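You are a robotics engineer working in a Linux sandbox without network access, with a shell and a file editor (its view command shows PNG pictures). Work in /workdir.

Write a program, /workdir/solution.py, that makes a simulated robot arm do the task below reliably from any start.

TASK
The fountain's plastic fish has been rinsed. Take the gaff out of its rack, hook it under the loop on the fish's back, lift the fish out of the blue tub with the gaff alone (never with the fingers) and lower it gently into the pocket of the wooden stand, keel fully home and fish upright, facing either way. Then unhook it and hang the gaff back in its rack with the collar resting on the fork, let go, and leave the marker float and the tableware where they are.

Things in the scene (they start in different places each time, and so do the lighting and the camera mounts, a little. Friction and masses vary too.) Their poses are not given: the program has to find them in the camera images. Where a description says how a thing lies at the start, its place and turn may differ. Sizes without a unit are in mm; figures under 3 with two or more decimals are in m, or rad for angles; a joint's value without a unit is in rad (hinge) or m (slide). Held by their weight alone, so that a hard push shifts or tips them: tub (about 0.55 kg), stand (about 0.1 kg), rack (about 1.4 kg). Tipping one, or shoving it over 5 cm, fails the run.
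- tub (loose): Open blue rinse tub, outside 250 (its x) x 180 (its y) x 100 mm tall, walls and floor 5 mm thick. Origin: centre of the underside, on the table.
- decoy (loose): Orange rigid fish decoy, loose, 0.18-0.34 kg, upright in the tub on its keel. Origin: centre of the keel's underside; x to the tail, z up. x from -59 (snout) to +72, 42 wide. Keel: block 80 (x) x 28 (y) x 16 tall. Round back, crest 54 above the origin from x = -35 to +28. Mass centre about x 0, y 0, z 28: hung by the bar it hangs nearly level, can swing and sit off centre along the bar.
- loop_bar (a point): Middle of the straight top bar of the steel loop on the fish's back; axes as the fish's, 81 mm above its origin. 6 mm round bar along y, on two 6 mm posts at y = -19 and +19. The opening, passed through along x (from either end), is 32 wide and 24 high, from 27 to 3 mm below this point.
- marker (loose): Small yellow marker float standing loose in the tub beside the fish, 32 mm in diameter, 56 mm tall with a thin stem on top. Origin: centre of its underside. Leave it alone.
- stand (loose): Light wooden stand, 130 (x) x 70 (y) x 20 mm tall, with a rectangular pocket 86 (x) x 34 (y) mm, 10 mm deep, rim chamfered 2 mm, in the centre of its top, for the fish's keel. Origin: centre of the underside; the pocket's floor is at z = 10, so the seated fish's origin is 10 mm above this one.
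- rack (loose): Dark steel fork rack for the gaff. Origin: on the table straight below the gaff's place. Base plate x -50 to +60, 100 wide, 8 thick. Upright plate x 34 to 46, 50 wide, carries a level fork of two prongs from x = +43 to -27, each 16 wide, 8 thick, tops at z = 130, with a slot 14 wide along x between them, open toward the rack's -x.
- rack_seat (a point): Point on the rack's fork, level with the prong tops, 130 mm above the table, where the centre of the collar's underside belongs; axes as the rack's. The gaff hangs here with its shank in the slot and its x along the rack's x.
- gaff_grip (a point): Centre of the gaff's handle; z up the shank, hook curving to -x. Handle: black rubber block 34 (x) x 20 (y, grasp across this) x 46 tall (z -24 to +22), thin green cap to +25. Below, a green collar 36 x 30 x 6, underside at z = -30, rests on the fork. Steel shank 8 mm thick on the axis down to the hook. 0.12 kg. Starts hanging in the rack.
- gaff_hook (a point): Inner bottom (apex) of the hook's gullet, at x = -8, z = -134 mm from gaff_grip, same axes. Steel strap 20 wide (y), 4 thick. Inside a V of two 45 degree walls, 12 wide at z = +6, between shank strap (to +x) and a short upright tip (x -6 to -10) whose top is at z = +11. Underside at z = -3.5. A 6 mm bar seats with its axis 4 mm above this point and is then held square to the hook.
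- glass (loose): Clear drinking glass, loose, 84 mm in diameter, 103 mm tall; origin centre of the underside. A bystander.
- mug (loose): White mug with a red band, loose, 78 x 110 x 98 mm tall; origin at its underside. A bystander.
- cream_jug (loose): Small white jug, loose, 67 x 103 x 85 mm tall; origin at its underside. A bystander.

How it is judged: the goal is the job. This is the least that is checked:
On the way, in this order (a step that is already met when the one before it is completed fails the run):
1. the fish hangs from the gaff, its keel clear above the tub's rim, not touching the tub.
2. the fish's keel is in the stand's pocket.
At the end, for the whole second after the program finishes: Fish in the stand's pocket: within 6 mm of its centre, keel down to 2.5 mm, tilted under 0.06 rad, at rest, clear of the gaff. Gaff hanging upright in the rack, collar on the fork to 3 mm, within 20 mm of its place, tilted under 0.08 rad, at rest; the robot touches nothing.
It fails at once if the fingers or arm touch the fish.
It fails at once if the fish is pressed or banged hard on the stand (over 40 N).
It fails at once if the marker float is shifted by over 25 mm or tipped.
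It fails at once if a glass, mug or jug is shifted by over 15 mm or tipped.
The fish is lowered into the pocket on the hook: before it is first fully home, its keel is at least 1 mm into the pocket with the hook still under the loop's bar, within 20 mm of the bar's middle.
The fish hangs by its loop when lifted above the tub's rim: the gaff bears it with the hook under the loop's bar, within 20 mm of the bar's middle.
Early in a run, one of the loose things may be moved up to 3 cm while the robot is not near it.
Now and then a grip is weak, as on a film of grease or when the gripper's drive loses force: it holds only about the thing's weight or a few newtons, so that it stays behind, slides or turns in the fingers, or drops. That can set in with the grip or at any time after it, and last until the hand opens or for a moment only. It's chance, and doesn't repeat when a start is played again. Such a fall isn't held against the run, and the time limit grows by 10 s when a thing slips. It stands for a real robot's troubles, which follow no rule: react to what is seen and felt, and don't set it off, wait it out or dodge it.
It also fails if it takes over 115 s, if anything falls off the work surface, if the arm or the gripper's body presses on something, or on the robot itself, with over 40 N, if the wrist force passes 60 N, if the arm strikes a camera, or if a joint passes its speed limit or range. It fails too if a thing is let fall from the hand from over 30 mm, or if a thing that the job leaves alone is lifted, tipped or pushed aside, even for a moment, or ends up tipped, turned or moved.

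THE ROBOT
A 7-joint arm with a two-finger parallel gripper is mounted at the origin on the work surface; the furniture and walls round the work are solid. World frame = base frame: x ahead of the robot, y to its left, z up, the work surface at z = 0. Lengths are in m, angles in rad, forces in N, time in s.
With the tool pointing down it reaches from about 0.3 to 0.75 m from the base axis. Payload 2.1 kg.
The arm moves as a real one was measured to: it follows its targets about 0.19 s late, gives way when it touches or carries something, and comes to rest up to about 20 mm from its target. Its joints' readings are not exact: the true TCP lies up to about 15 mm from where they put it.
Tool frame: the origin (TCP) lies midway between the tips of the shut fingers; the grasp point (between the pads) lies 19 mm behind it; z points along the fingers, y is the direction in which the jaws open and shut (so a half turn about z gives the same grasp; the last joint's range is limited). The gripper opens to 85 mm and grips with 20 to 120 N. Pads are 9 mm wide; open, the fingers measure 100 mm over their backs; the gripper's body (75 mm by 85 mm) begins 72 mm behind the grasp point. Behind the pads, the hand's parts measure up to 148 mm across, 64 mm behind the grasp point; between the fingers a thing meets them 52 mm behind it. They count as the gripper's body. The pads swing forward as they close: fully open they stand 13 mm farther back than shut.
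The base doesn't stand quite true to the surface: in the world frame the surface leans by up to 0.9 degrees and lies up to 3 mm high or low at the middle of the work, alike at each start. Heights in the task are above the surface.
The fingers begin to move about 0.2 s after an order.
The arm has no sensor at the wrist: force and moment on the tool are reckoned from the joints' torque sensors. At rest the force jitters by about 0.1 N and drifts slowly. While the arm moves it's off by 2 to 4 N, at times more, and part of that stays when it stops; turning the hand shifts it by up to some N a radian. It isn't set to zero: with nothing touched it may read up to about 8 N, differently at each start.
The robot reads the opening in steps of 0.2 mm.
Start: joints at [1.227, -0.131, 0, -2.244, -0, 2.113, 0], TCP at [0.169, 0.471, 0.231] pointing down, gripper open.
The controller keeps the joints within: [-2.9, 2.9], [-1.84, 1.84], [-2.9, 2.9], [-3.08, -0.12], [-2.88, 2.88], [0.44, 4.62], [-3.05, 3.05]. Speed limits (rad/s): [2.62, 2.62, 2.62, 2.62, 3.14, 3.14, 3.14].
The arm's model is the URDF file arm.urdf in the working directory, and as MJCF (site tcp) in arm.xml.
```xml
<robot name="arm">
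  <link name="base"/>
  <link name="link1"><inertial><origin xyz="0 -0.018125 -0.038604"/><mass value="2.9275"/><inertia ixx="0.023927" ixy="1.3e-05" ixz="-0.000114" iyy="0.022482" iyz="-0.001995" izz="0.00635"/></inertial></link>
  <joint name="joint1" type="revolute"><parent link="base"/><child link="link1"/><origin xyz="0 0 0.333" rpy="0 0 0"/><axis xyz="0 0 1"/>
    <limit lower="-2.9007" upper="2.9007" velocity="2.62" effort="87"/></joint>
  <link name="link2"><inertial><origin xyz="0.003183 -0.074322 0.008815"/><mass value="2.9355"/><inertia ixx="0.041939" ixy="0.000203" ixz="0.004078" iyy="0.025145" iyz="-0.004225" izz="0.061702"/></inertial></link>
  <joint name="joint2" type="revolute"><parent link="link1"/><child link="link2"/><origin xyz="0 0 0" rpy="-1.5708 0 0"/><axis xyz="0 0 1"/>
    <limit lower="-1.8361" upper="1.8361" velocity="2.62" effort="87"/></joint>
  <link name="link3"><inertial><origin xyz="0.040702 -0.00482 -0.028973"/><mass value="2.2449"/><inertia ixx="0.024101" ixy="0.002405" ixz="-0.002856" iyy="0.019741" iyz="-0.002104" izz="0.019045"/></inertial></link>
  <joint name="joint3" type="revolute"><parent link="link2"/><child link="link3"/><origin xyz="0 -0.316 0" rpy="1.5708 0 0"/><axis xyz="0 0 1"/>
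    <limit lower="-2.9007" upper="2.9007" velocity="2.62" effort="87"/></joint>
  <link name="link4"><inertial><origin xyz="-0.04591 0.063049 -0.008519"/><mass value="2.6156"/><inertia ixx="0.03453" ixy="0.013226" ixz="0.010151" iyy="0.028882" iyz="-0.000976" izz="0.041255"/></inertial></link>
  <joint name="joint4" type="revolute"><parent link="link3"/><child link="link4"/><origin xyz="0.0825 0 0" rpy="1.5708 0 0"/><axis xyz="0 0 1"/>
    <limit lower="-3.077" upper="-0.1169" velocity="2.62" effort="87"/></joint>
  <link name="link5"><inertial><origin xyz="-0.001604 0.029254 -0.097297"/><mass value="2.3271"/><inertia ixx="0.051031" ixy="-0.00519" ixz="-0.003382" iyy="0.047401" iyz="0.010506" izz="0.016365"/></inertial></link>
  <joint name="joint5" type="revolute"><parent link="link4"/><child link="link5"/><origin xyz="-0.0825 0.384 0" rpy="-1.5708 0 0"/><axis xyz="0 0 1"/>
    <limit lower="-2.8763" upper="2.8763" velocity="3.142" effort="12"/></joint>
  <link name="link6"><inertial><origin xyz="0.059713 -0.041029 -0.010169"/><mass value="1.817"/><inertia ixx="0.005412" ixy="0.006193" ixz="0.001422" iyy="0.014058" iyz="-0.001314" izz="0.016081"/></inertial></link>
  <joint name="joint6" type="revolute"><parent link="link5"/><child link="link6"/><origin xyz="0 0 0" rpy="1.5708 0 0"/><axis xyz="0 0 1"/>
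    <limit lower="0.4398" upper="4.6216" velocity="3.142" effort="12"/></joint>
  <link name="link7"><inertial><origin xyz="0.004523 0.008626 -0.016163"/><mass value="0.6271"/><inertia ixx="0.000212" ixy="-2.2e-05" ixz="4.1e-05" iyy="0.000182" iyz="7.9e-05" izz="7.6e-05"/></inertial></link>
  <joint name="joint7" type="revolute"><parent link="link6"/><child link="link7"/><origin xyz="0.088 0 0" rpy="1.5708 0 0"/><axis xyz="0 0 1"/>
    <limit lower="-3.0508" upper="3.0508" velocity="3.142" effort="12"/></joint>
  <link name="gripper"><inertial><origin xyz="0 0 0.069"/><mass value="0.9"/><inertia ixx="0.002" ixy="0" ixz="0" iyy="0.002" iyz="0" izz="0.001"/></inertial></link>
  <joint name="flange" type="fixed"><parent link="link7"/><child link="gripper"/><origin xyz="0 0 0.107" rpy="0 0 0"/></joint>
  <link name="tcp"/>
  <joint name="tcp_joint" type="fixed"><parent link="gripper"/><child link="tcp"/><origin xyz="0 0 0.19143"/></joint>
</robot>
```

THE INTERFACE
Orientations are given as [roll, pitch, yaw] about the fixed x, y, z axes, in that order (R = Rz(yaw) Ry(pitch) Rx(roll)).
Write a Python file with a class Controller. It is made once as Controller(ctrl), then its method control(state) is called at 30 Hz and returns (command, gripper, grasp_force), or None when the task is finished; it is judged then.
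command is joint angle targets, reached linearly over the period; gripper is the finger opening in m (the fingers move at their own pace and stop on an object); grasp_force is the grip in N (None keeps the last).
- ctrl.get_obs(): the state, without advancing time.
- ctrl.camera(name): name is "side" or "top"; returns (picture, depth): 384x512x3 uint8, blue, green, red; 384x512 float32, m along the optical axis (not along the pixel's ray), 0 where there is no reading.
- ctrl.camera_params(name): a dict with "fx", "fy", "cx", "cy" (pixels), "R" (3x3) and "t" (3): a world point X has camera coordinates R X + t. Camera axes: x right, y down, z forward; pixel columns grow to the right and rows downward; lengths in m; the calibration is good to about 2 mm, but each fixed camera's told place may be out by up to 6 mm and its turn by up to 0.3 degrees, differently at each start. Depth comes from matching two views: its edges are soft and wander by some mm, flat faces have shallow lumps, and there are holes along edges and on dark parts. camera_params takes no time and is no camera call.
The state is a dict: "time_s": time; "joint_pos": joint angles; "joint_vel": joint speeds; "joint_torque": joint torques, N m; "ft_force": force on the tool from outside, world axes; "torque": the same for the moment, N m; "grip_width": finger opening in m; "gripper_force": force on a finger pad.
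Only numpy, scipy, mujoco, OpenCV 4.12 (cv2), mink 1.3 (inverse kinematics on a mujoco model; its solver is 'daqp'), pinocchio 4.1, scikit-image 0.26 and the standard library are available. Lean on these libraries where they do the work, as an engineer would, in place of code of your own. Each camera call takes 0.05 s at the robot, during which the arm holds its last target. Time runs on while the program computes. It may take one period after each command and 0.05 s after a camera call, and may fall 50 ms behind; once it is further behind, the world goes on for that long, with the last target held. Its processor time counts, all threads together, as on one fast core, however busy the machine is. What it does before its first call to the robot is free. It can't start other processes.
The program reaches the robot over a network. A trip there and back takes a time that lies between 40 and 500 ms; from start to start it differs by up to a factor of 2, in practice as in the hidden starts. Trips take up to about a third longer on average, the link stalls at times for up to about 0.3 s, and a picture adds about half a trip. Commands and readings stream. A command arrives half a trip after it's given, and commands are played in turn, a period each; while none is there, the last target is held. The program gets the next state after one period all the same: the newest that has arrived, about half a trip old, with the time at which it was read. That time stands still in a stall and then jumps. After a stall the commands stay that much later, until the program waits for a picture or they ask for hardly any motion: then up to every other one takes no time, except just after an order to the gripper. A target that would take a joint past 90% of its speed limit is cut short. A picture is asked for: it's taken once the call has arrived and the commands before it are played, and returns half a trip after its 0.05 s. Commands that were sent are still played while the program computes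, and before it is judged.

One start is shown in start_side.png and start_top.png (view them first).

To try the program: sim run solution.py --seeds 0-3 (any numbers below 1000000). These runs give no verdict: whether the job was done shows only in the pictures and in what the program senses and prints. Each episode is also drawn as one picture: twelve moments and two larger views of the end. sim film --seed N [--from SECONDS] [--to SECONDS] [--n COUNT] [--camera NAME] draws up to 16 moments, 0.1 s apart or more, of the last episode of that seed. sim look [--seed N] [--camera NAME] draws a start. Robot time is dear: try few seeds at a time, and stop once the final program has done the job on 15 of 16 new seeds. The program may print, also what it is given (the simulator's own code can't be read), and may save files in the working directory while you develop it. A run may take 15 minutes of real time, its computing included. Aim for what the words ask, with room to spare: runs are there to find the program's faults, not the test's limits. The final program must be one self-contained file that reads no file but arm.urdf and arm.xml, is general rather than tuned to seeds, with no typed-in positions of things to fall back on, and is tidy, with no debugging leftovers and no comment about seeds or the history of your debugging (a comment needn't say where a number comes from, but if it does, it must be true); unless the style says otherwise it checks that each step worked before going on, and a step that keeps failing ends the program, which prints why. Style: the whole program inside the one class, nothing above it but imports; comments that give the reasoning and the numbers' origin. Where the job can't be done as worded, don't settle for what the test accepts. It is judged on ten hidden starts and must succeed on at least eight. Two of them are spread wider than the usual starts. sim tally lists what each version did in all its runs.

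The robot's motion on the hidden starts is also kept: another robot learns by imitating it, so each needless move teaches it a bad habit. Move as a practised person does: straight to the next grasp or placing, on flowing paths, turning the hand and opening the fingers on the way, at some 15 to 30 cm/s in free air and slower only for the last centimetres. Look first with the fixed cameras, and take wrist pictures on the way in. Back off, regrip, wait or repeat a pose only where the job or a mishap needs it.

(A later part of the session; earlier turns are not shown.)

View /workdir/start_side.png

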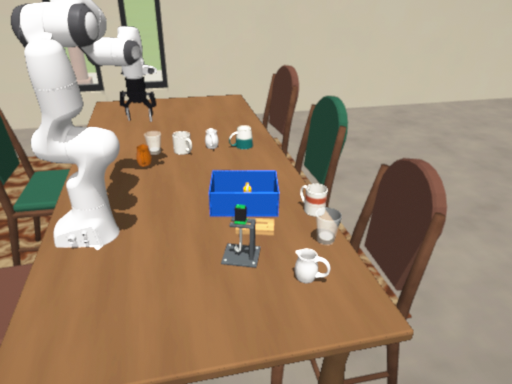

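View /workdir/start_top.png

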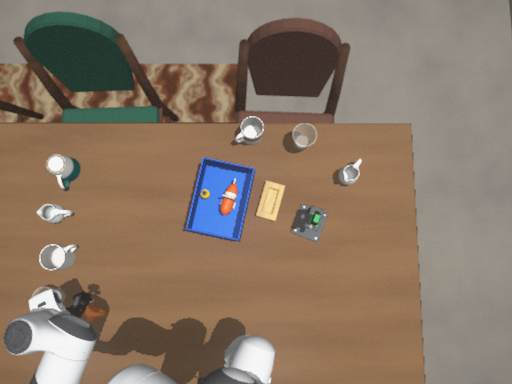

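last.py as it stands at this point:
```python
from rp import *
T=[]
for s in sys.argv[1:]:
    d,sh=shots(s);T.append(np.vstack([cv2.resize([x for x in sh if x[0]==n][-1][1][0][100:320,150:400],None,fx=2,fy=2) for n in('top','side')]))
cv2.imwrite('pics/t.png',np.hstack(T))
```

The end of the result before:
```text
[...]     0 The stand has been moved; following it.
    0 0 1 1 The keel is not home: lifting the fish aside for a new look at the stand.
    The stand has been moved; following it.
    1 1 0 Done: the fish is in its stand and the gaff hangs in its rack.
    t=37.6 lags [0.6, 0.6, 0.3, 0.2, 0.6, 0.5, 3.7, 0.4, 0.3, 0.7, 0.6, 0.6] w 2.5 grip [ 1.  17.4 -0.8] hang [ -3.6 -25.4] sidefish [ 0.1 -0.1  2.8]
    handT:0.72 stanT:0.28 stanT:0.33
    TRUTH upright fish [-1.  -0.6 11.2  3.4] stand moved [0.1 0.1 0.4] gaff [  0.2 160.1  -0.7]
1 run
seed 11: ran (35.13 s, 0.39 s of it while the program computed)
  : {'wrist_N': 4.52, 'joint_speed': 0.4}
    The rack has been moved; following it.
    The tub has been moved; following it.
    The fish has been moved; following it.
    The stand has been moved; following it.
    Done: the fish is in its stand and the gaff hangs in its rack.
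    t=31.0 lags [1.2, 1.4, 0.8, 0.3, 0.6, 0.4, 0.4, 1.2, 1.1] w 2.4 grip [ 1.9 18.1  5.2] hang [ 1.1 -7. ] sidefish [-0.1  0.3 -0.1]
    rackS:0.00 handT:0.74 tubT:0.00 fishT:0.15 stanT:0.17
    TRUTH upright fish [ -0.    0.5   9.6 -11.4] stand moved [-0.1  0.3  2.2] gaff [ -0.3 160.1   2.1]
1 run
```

```bash
cd /workdir; grep -n "#D\|dbg\|seed\|pickle" solution.py; awk 'length>125' solution.py | wc -l; md5sum solution.py; sim run solution.py --seeds 100-107 | grep -v printed | sed "s,peaks.*limit),,"
```

```text
1
ba01ba7248ec71c950bbbebfc065efbf  solution.py
seed 100: ran (28.39 s, 0.18 s of it while the program computed)
  : {'wrist_N': 5.28, 'joint_speed': 0.32}
    The stand has been moved; following it.
    Done: the fish is in its stand and the gaff hangs in its rack.
seed 101: ran (28.81 s, 0.19 s of it while the program computed)
  : {'wrist_N': 4.9, 'joint_speed': 0.36}
    The stand has been moved; following it.
    Done: the fish is in its stand and the gaff hangs in its rack.
seed 102: ran (36.22 s, 0.18 s of it while the program computed)
  : {'wrist_N': 5.6, 'joint_speed': 0.39}
    Weak grip: the hook moved by 1 mm, the pads press with 15 N.
    The stand has been moved; following it.
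    Done: the fish is in its stand and the gaff hangs in its rack.
seed 103: ran (30.61 s, 0.25 s of it while the program computed)
  : {'wrist_N': 4.77, 'joint_speed': 0.4}
    The stand has been moved; following it.
    Done: the fish is in its stand and the gaff hangs in its rack.
seed 104: ran (27.15 s, 0.19 s of it while the program computed)
  : {'wrist_N': 4.87, 'joint_speed': 0.41}
    The stand has been moved; following it.
    Done: the fish is in its stand and the gaff hangs in its rack.
seed 105: ran (30.67 s, 0.19 s of it while the program computed)
  : {'wrist_N': 4.8, 'joint_speed': 0.41}
    The stand has been moved; following it.
    Done: the fish is in its stand and the gaff hangs in its rack.
seed 106: ran (28.76 s, 0.18 s of it while the program computed)
  : {'wrist_N': 6.56, 'joint_speed': 0.38}
    The stand has been moved; following it.
    Done: the fish is in its stand and the gaff hangs in its rack.
seed 107: ran (29.66 s, 0.22 s of it while the program computed)
  : {'wrist_N': 4.83, 'joint_speed': 0.36}
    The stand has been moved; following it.
    Done: the fish is in its stand and the gaff hangs in its rack.
seed 100 drawn, picture: /workdir/pics/film_55_100.png
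seed 101 drawn, picture: /workdir/pics/film_55_101.png
seed 102 drawn, picture: /workdir/pics/film_55_102.png
seed 103 drawn, picture: /workdir/pics/film_55_103.png
seed 104 drawn, picture: /workdir/pics/film_55_104.png
seed 105 drawn, picture: /workdir/pics/film_55_105.png
seed 106 drawn, picture: /workdir/pics/film_55_106.png
seed 107 drawn, picture: /workdir/pics/film_55_107.png
8 run
```

```bash
cd /workdir; sim run solution.py --seeds 108-115 | grep -v "printed\|drawn" | sed "s,peaks.*limit),,"; python - <<'E'
import cv2,glob,numpy as np
T=[]
for s in range(100,116):
    im=cv2.imread(sorted(glob.glob(f'pics/film_*_{s}.png'))[-1]);t=cv2.resize(im[850:1060,210:450],None,fx=2,fy=2,interpolation=cv2.INTER_CUBIC);cv2.putText(t,str(s),(5,22),0,.8,(255,255,255),2);T.append(t)
cv2.imwrite('pics/t.png',np.vstack([np.hstack(T[i:i+4]) for i in range(0,16,4)]))
E
```

View /workdir/pics/t.png

View /workdir/pics/film_55_102.png

```text
seed 108: ran (28.91 s, 0.19 s of it while the program computed)
  : {'wrist_N': 5.14, 'joint_speed': 0.36}
    The stand has been moved; following it.
    Done: the fish is in its stand and the gaff hangs in its rack.
seed 109: ran (34.38 s, 0.22 s of it while the program computed)
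  : {'wrist_N': 6.06, 'joint_speed': 0.37}
    Weak grip: the hook moved by 0 mm, the pads press with 17 N.
    The stand has been moved; following it.
    Done: the fish is in its stand and the gaff hangs in its rack.
seed 110: ran (28.67 s, 0.19 s of it while the program computed)
  : {'wrist_N': 5.0, 'joint_speed': 0.45}
    The stand has been moved; following it.
    Done: the fish is in its stand and the gaff hangs in its rack.
seed 111: ran (28.78 s, 0.2 s of it while the program computed)
  : {'wrist_N': 4.15, 'joint_speed': 0.36}
    The stand has been moved; following it.
    Done: the fish is in its stand and the gaff hangs in its rack.
seed 112: ran (30.1 s, 0.19 s of it while the program computed)
  : {'wrist_N': 5.36, 'joint_speed': 0.41}
    The stand has been moved; following it.
    Done: the fish is in its stand and the gaff hangs in its rack.
seed 113: ran (27.12 s, 0.19 s of it while the program computed)
  : {'wrist_N': 5.28, 'joint_speed': 0.33}
    The stand has been moved; following it.
    Done: the fish is in its stand and the gaff hangs in its rack.
seed 114: ran (27.2 s, 0.21 s of it while the program computed)
  : {'wrist_N': 4.36, 'joint_speed': 0.38}
    The stand has been moved; following it.
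    Done: the fish is in its stand and the gaff hangs in its rack.
seed 115: ran (30.68 s, 0.19 s of it while the program computed)
  : {'wrist_N': 4.57, 'joint_speed': 0.39}
    The stand has been moved; following it.
    Done: the fish is in its stand and the gaff hangs in its rack.
8 run
```

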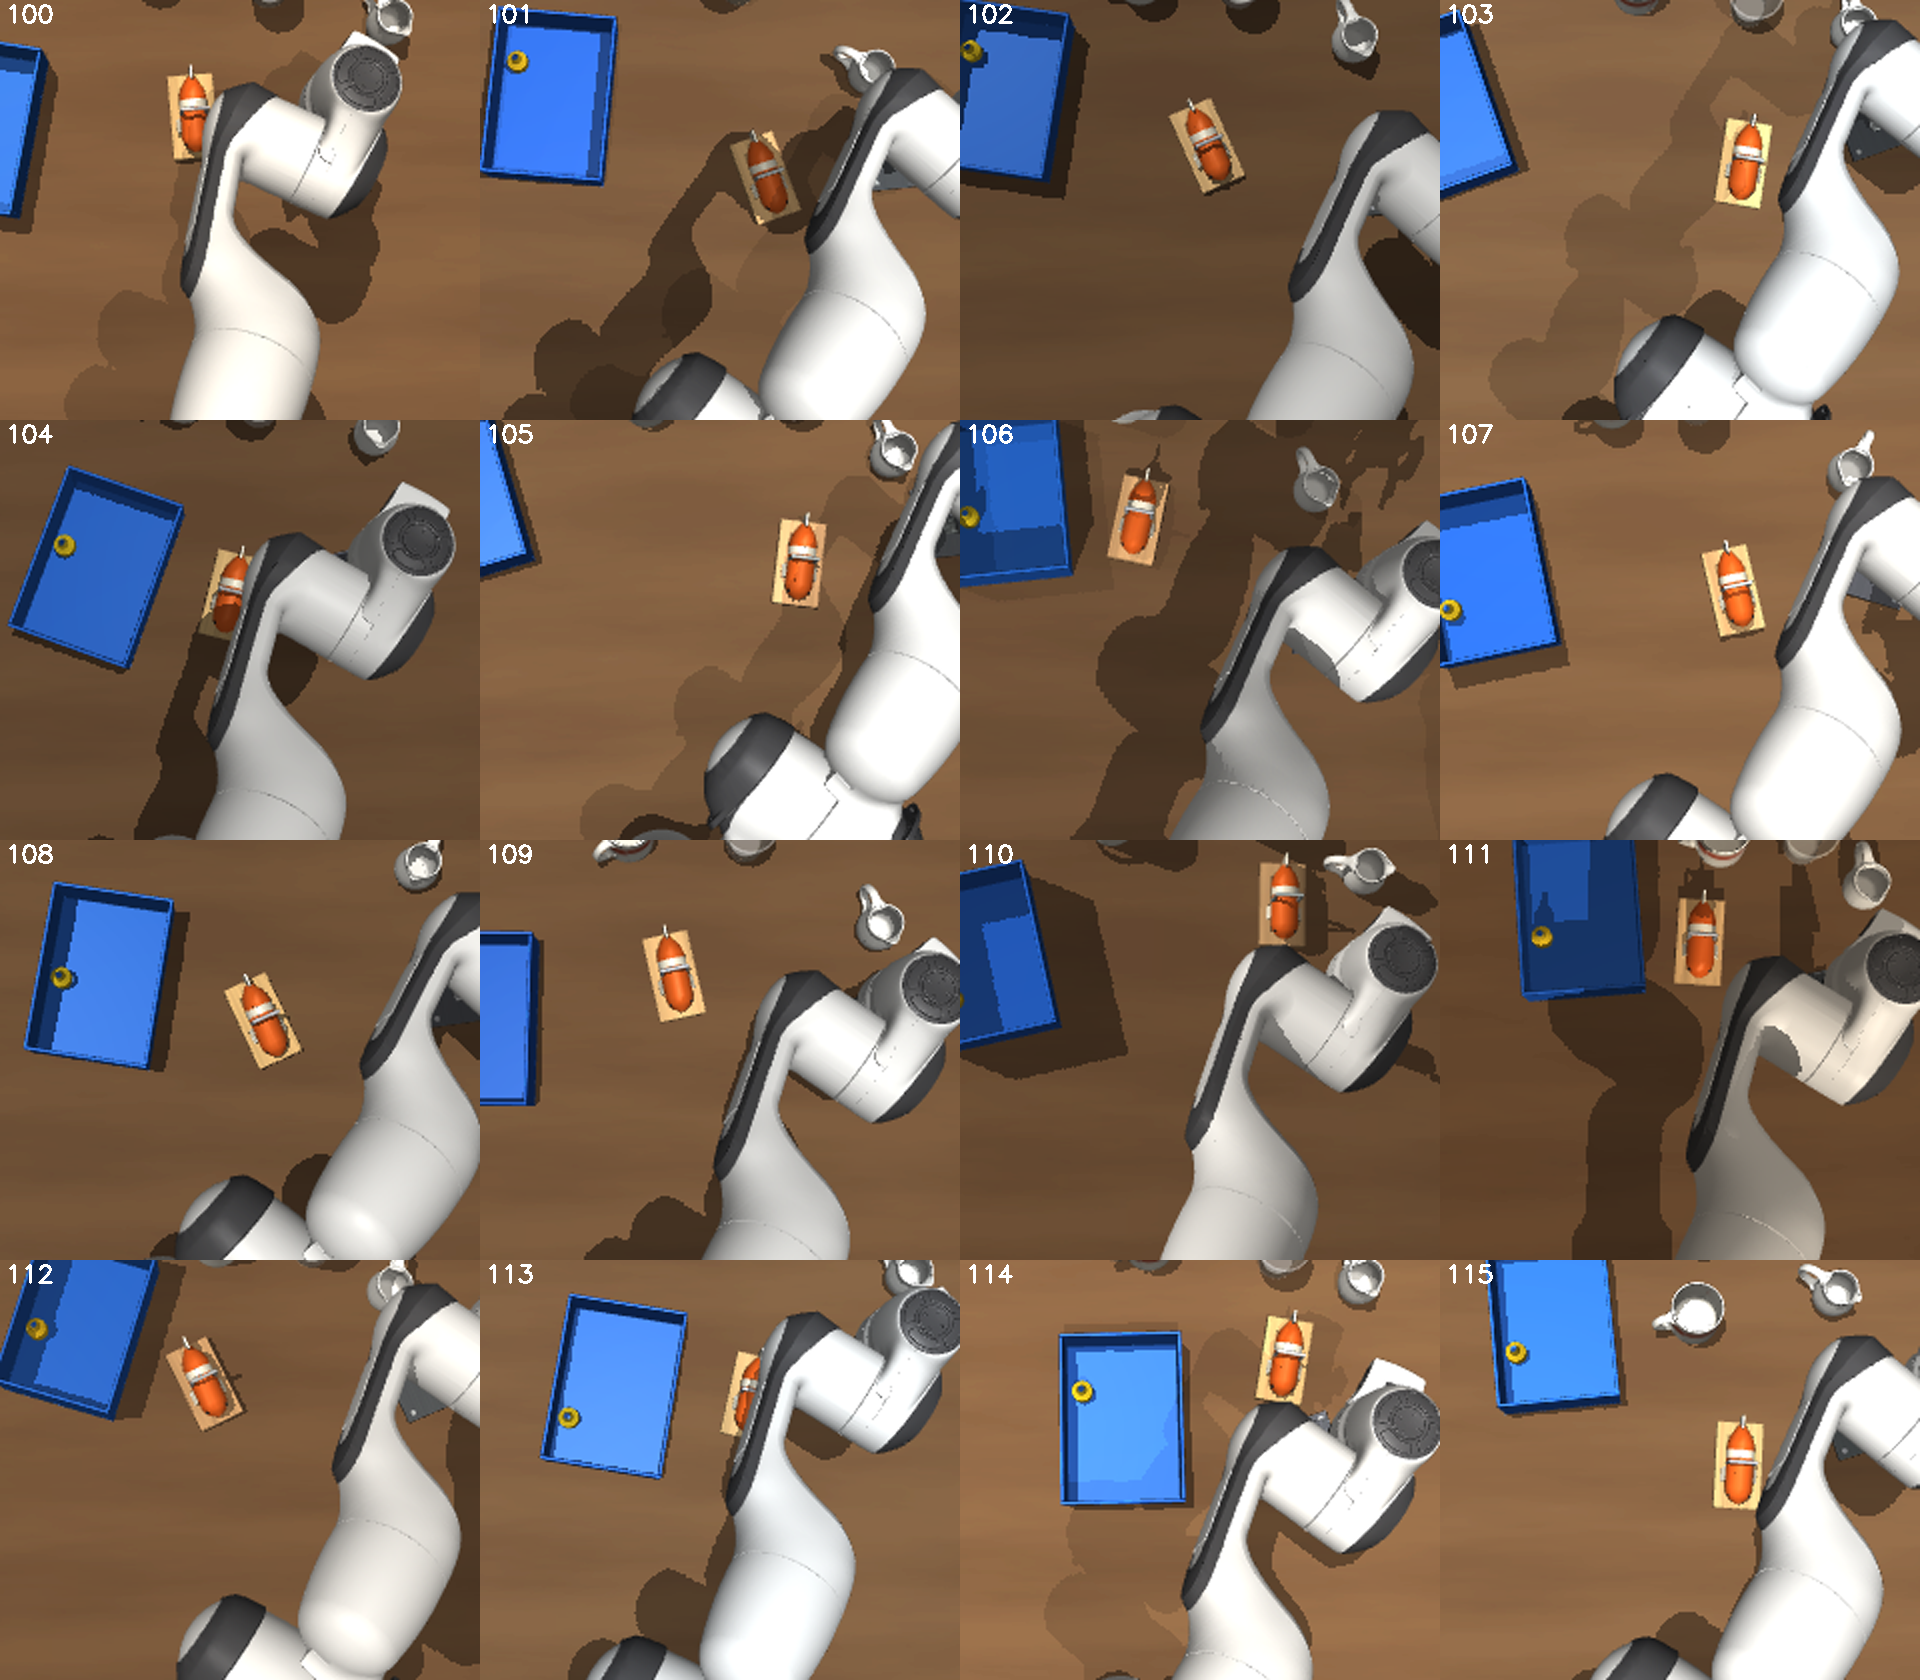

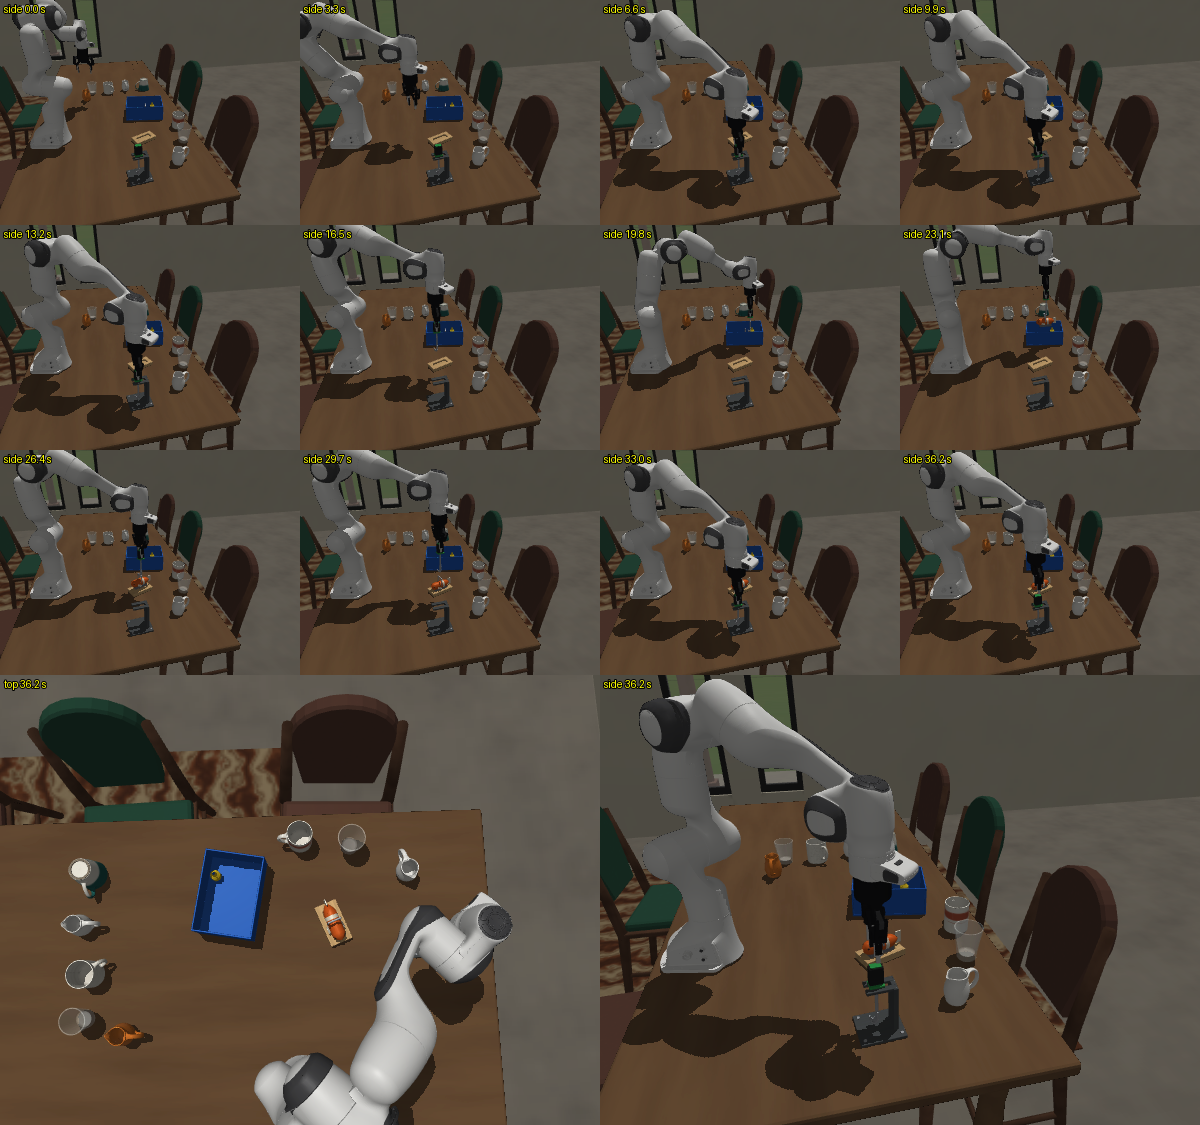

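```bash
cd /workdir; python - <<'E'
import cv2,glob,numpy as np
T=[]
for s in range(100,116):
    im=cv2.imread(sorted(glob.glob(f'pics/film_*_{s}.png'))[-1]);t=cv2.resize(im[860:1070,790:1030],None,fx=2,fy=2,interpolation=cv2.INTER_CUBIC);cv2.putText(t,str(s),(5,22),0,.8,(255,255,255),2);T.append(t)
cv2.imwrite('pics/t.png',np.vstack([np.hstack(T[i:i+4]) for i in range(0,16,4)]))
E
md5sum solution.py; sim tally
```

View /workdir/pics/t.png

```text
ba01ba7248ec71c950bbbebfc065efbf  solution.py
version 1, cap.py: 8 runs, on seeds 0-7; peak wrist force 0 N, highest fall 0 mm, largest shift of a thing to be left alone 0 mm
version 2, exp1.py: 1 runs, on seeds 0; peak wrist force 1 N, highest fall 0 mm, largest shift of a thing to be left alone 0 mm
version 3, exp2.py: 2 runs, on seeds 1-2; peak wrist force 2 N, highest fall 0 mm, largest shift of a thing to be left alone 0 mm
version 4, dev.py: 2 runs, on seeds 0-1; peak wrist force 6 N, highest fall 1 mm, largest shift of a thing to be left alone 0 mm
version 5, dev.py: 6 runs, on seeds 0-5; peak wrist force 16 N, highest fall 9 mm, largest shift of a thing to be left alone 0 mm
version 6, dev.py: 6 runs, on seeds 4-9; peak wrist force 5 N, highest fall 2 mm, largest shift of a thing to be left alone 0 mm
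version 7, dev.py: 10 runs, on seeds 10-19; peak wrist force 7 N, highest fall 2 mm, largest shift of a thing to be left alone 0 mm
version 8, dev.py: 5 runs, on seeds 0-4; peak wrist force 18 N, highest fall 122 mm, largest shift of a thing to be left alone 27 mm
version 9, dev.py: 5 runs, on seeds 0-4; peak wrist force 6 N, highest fall 4 mm, largest shift of a thing to be left alone 0 mm
version 10, dev.py: 2 runs, on seeds 0,11; peak wrist force 5 N, highest fall 2 mm, largest shift of a thing to be left alone 0 mm
version 11, solution.py as it stands: 16 runs, on seeds 100-115; peak wrist force 7 N, highest fall 2 mm, largest shift of a thing to be left alone 0 mm
```

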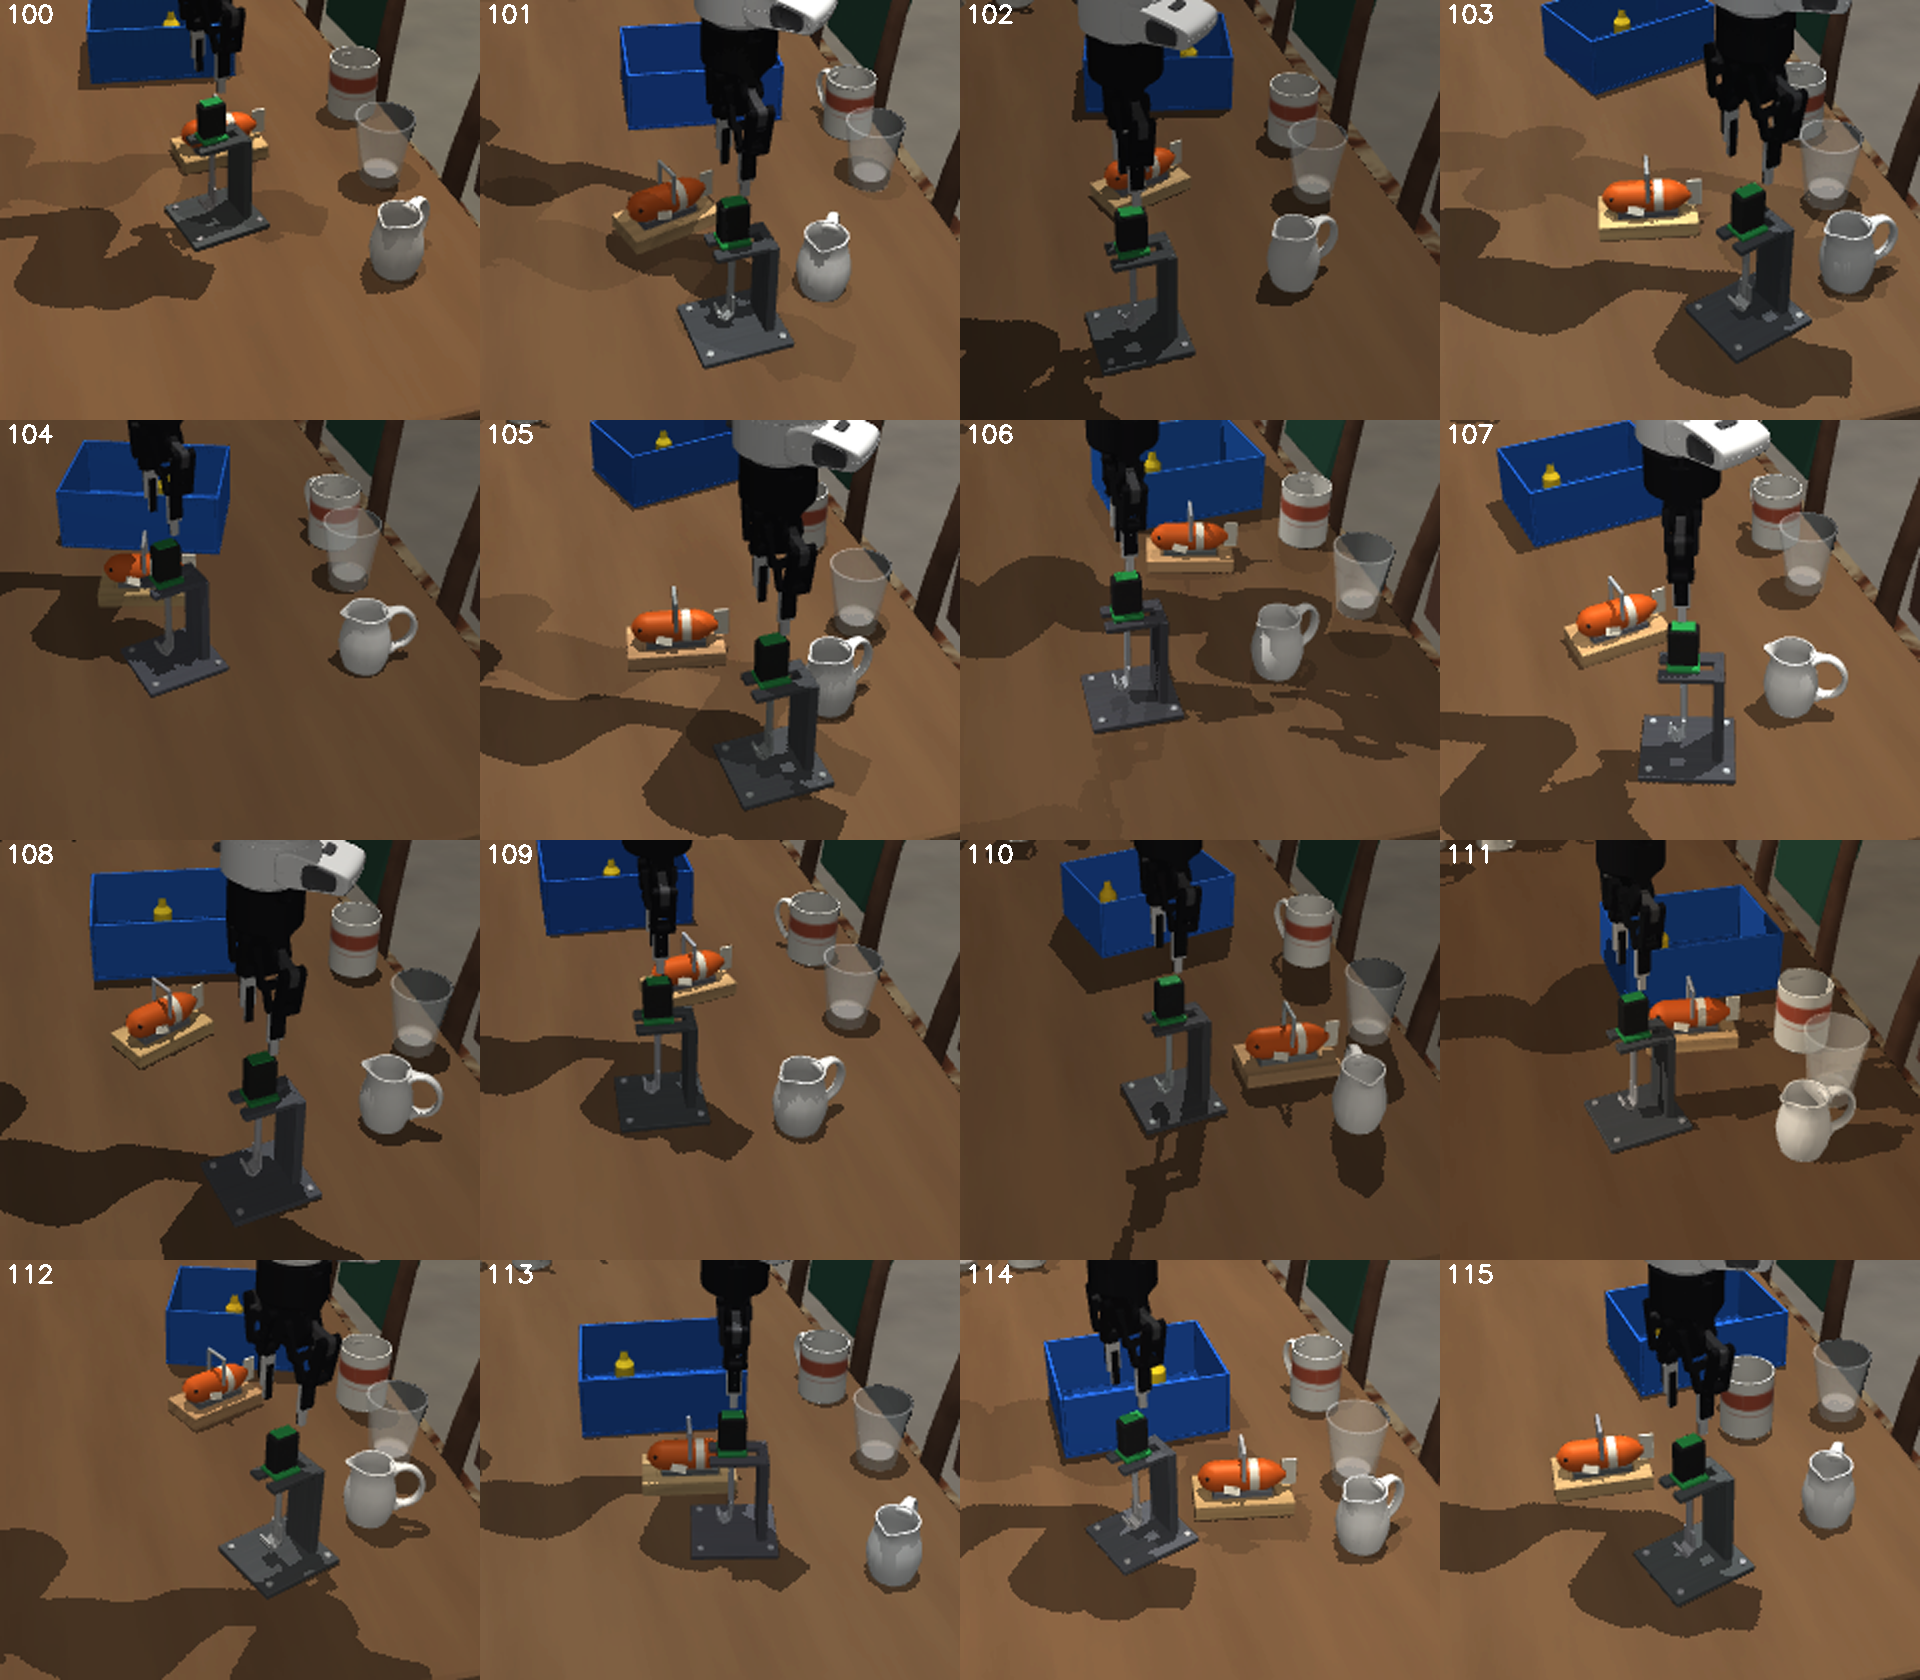

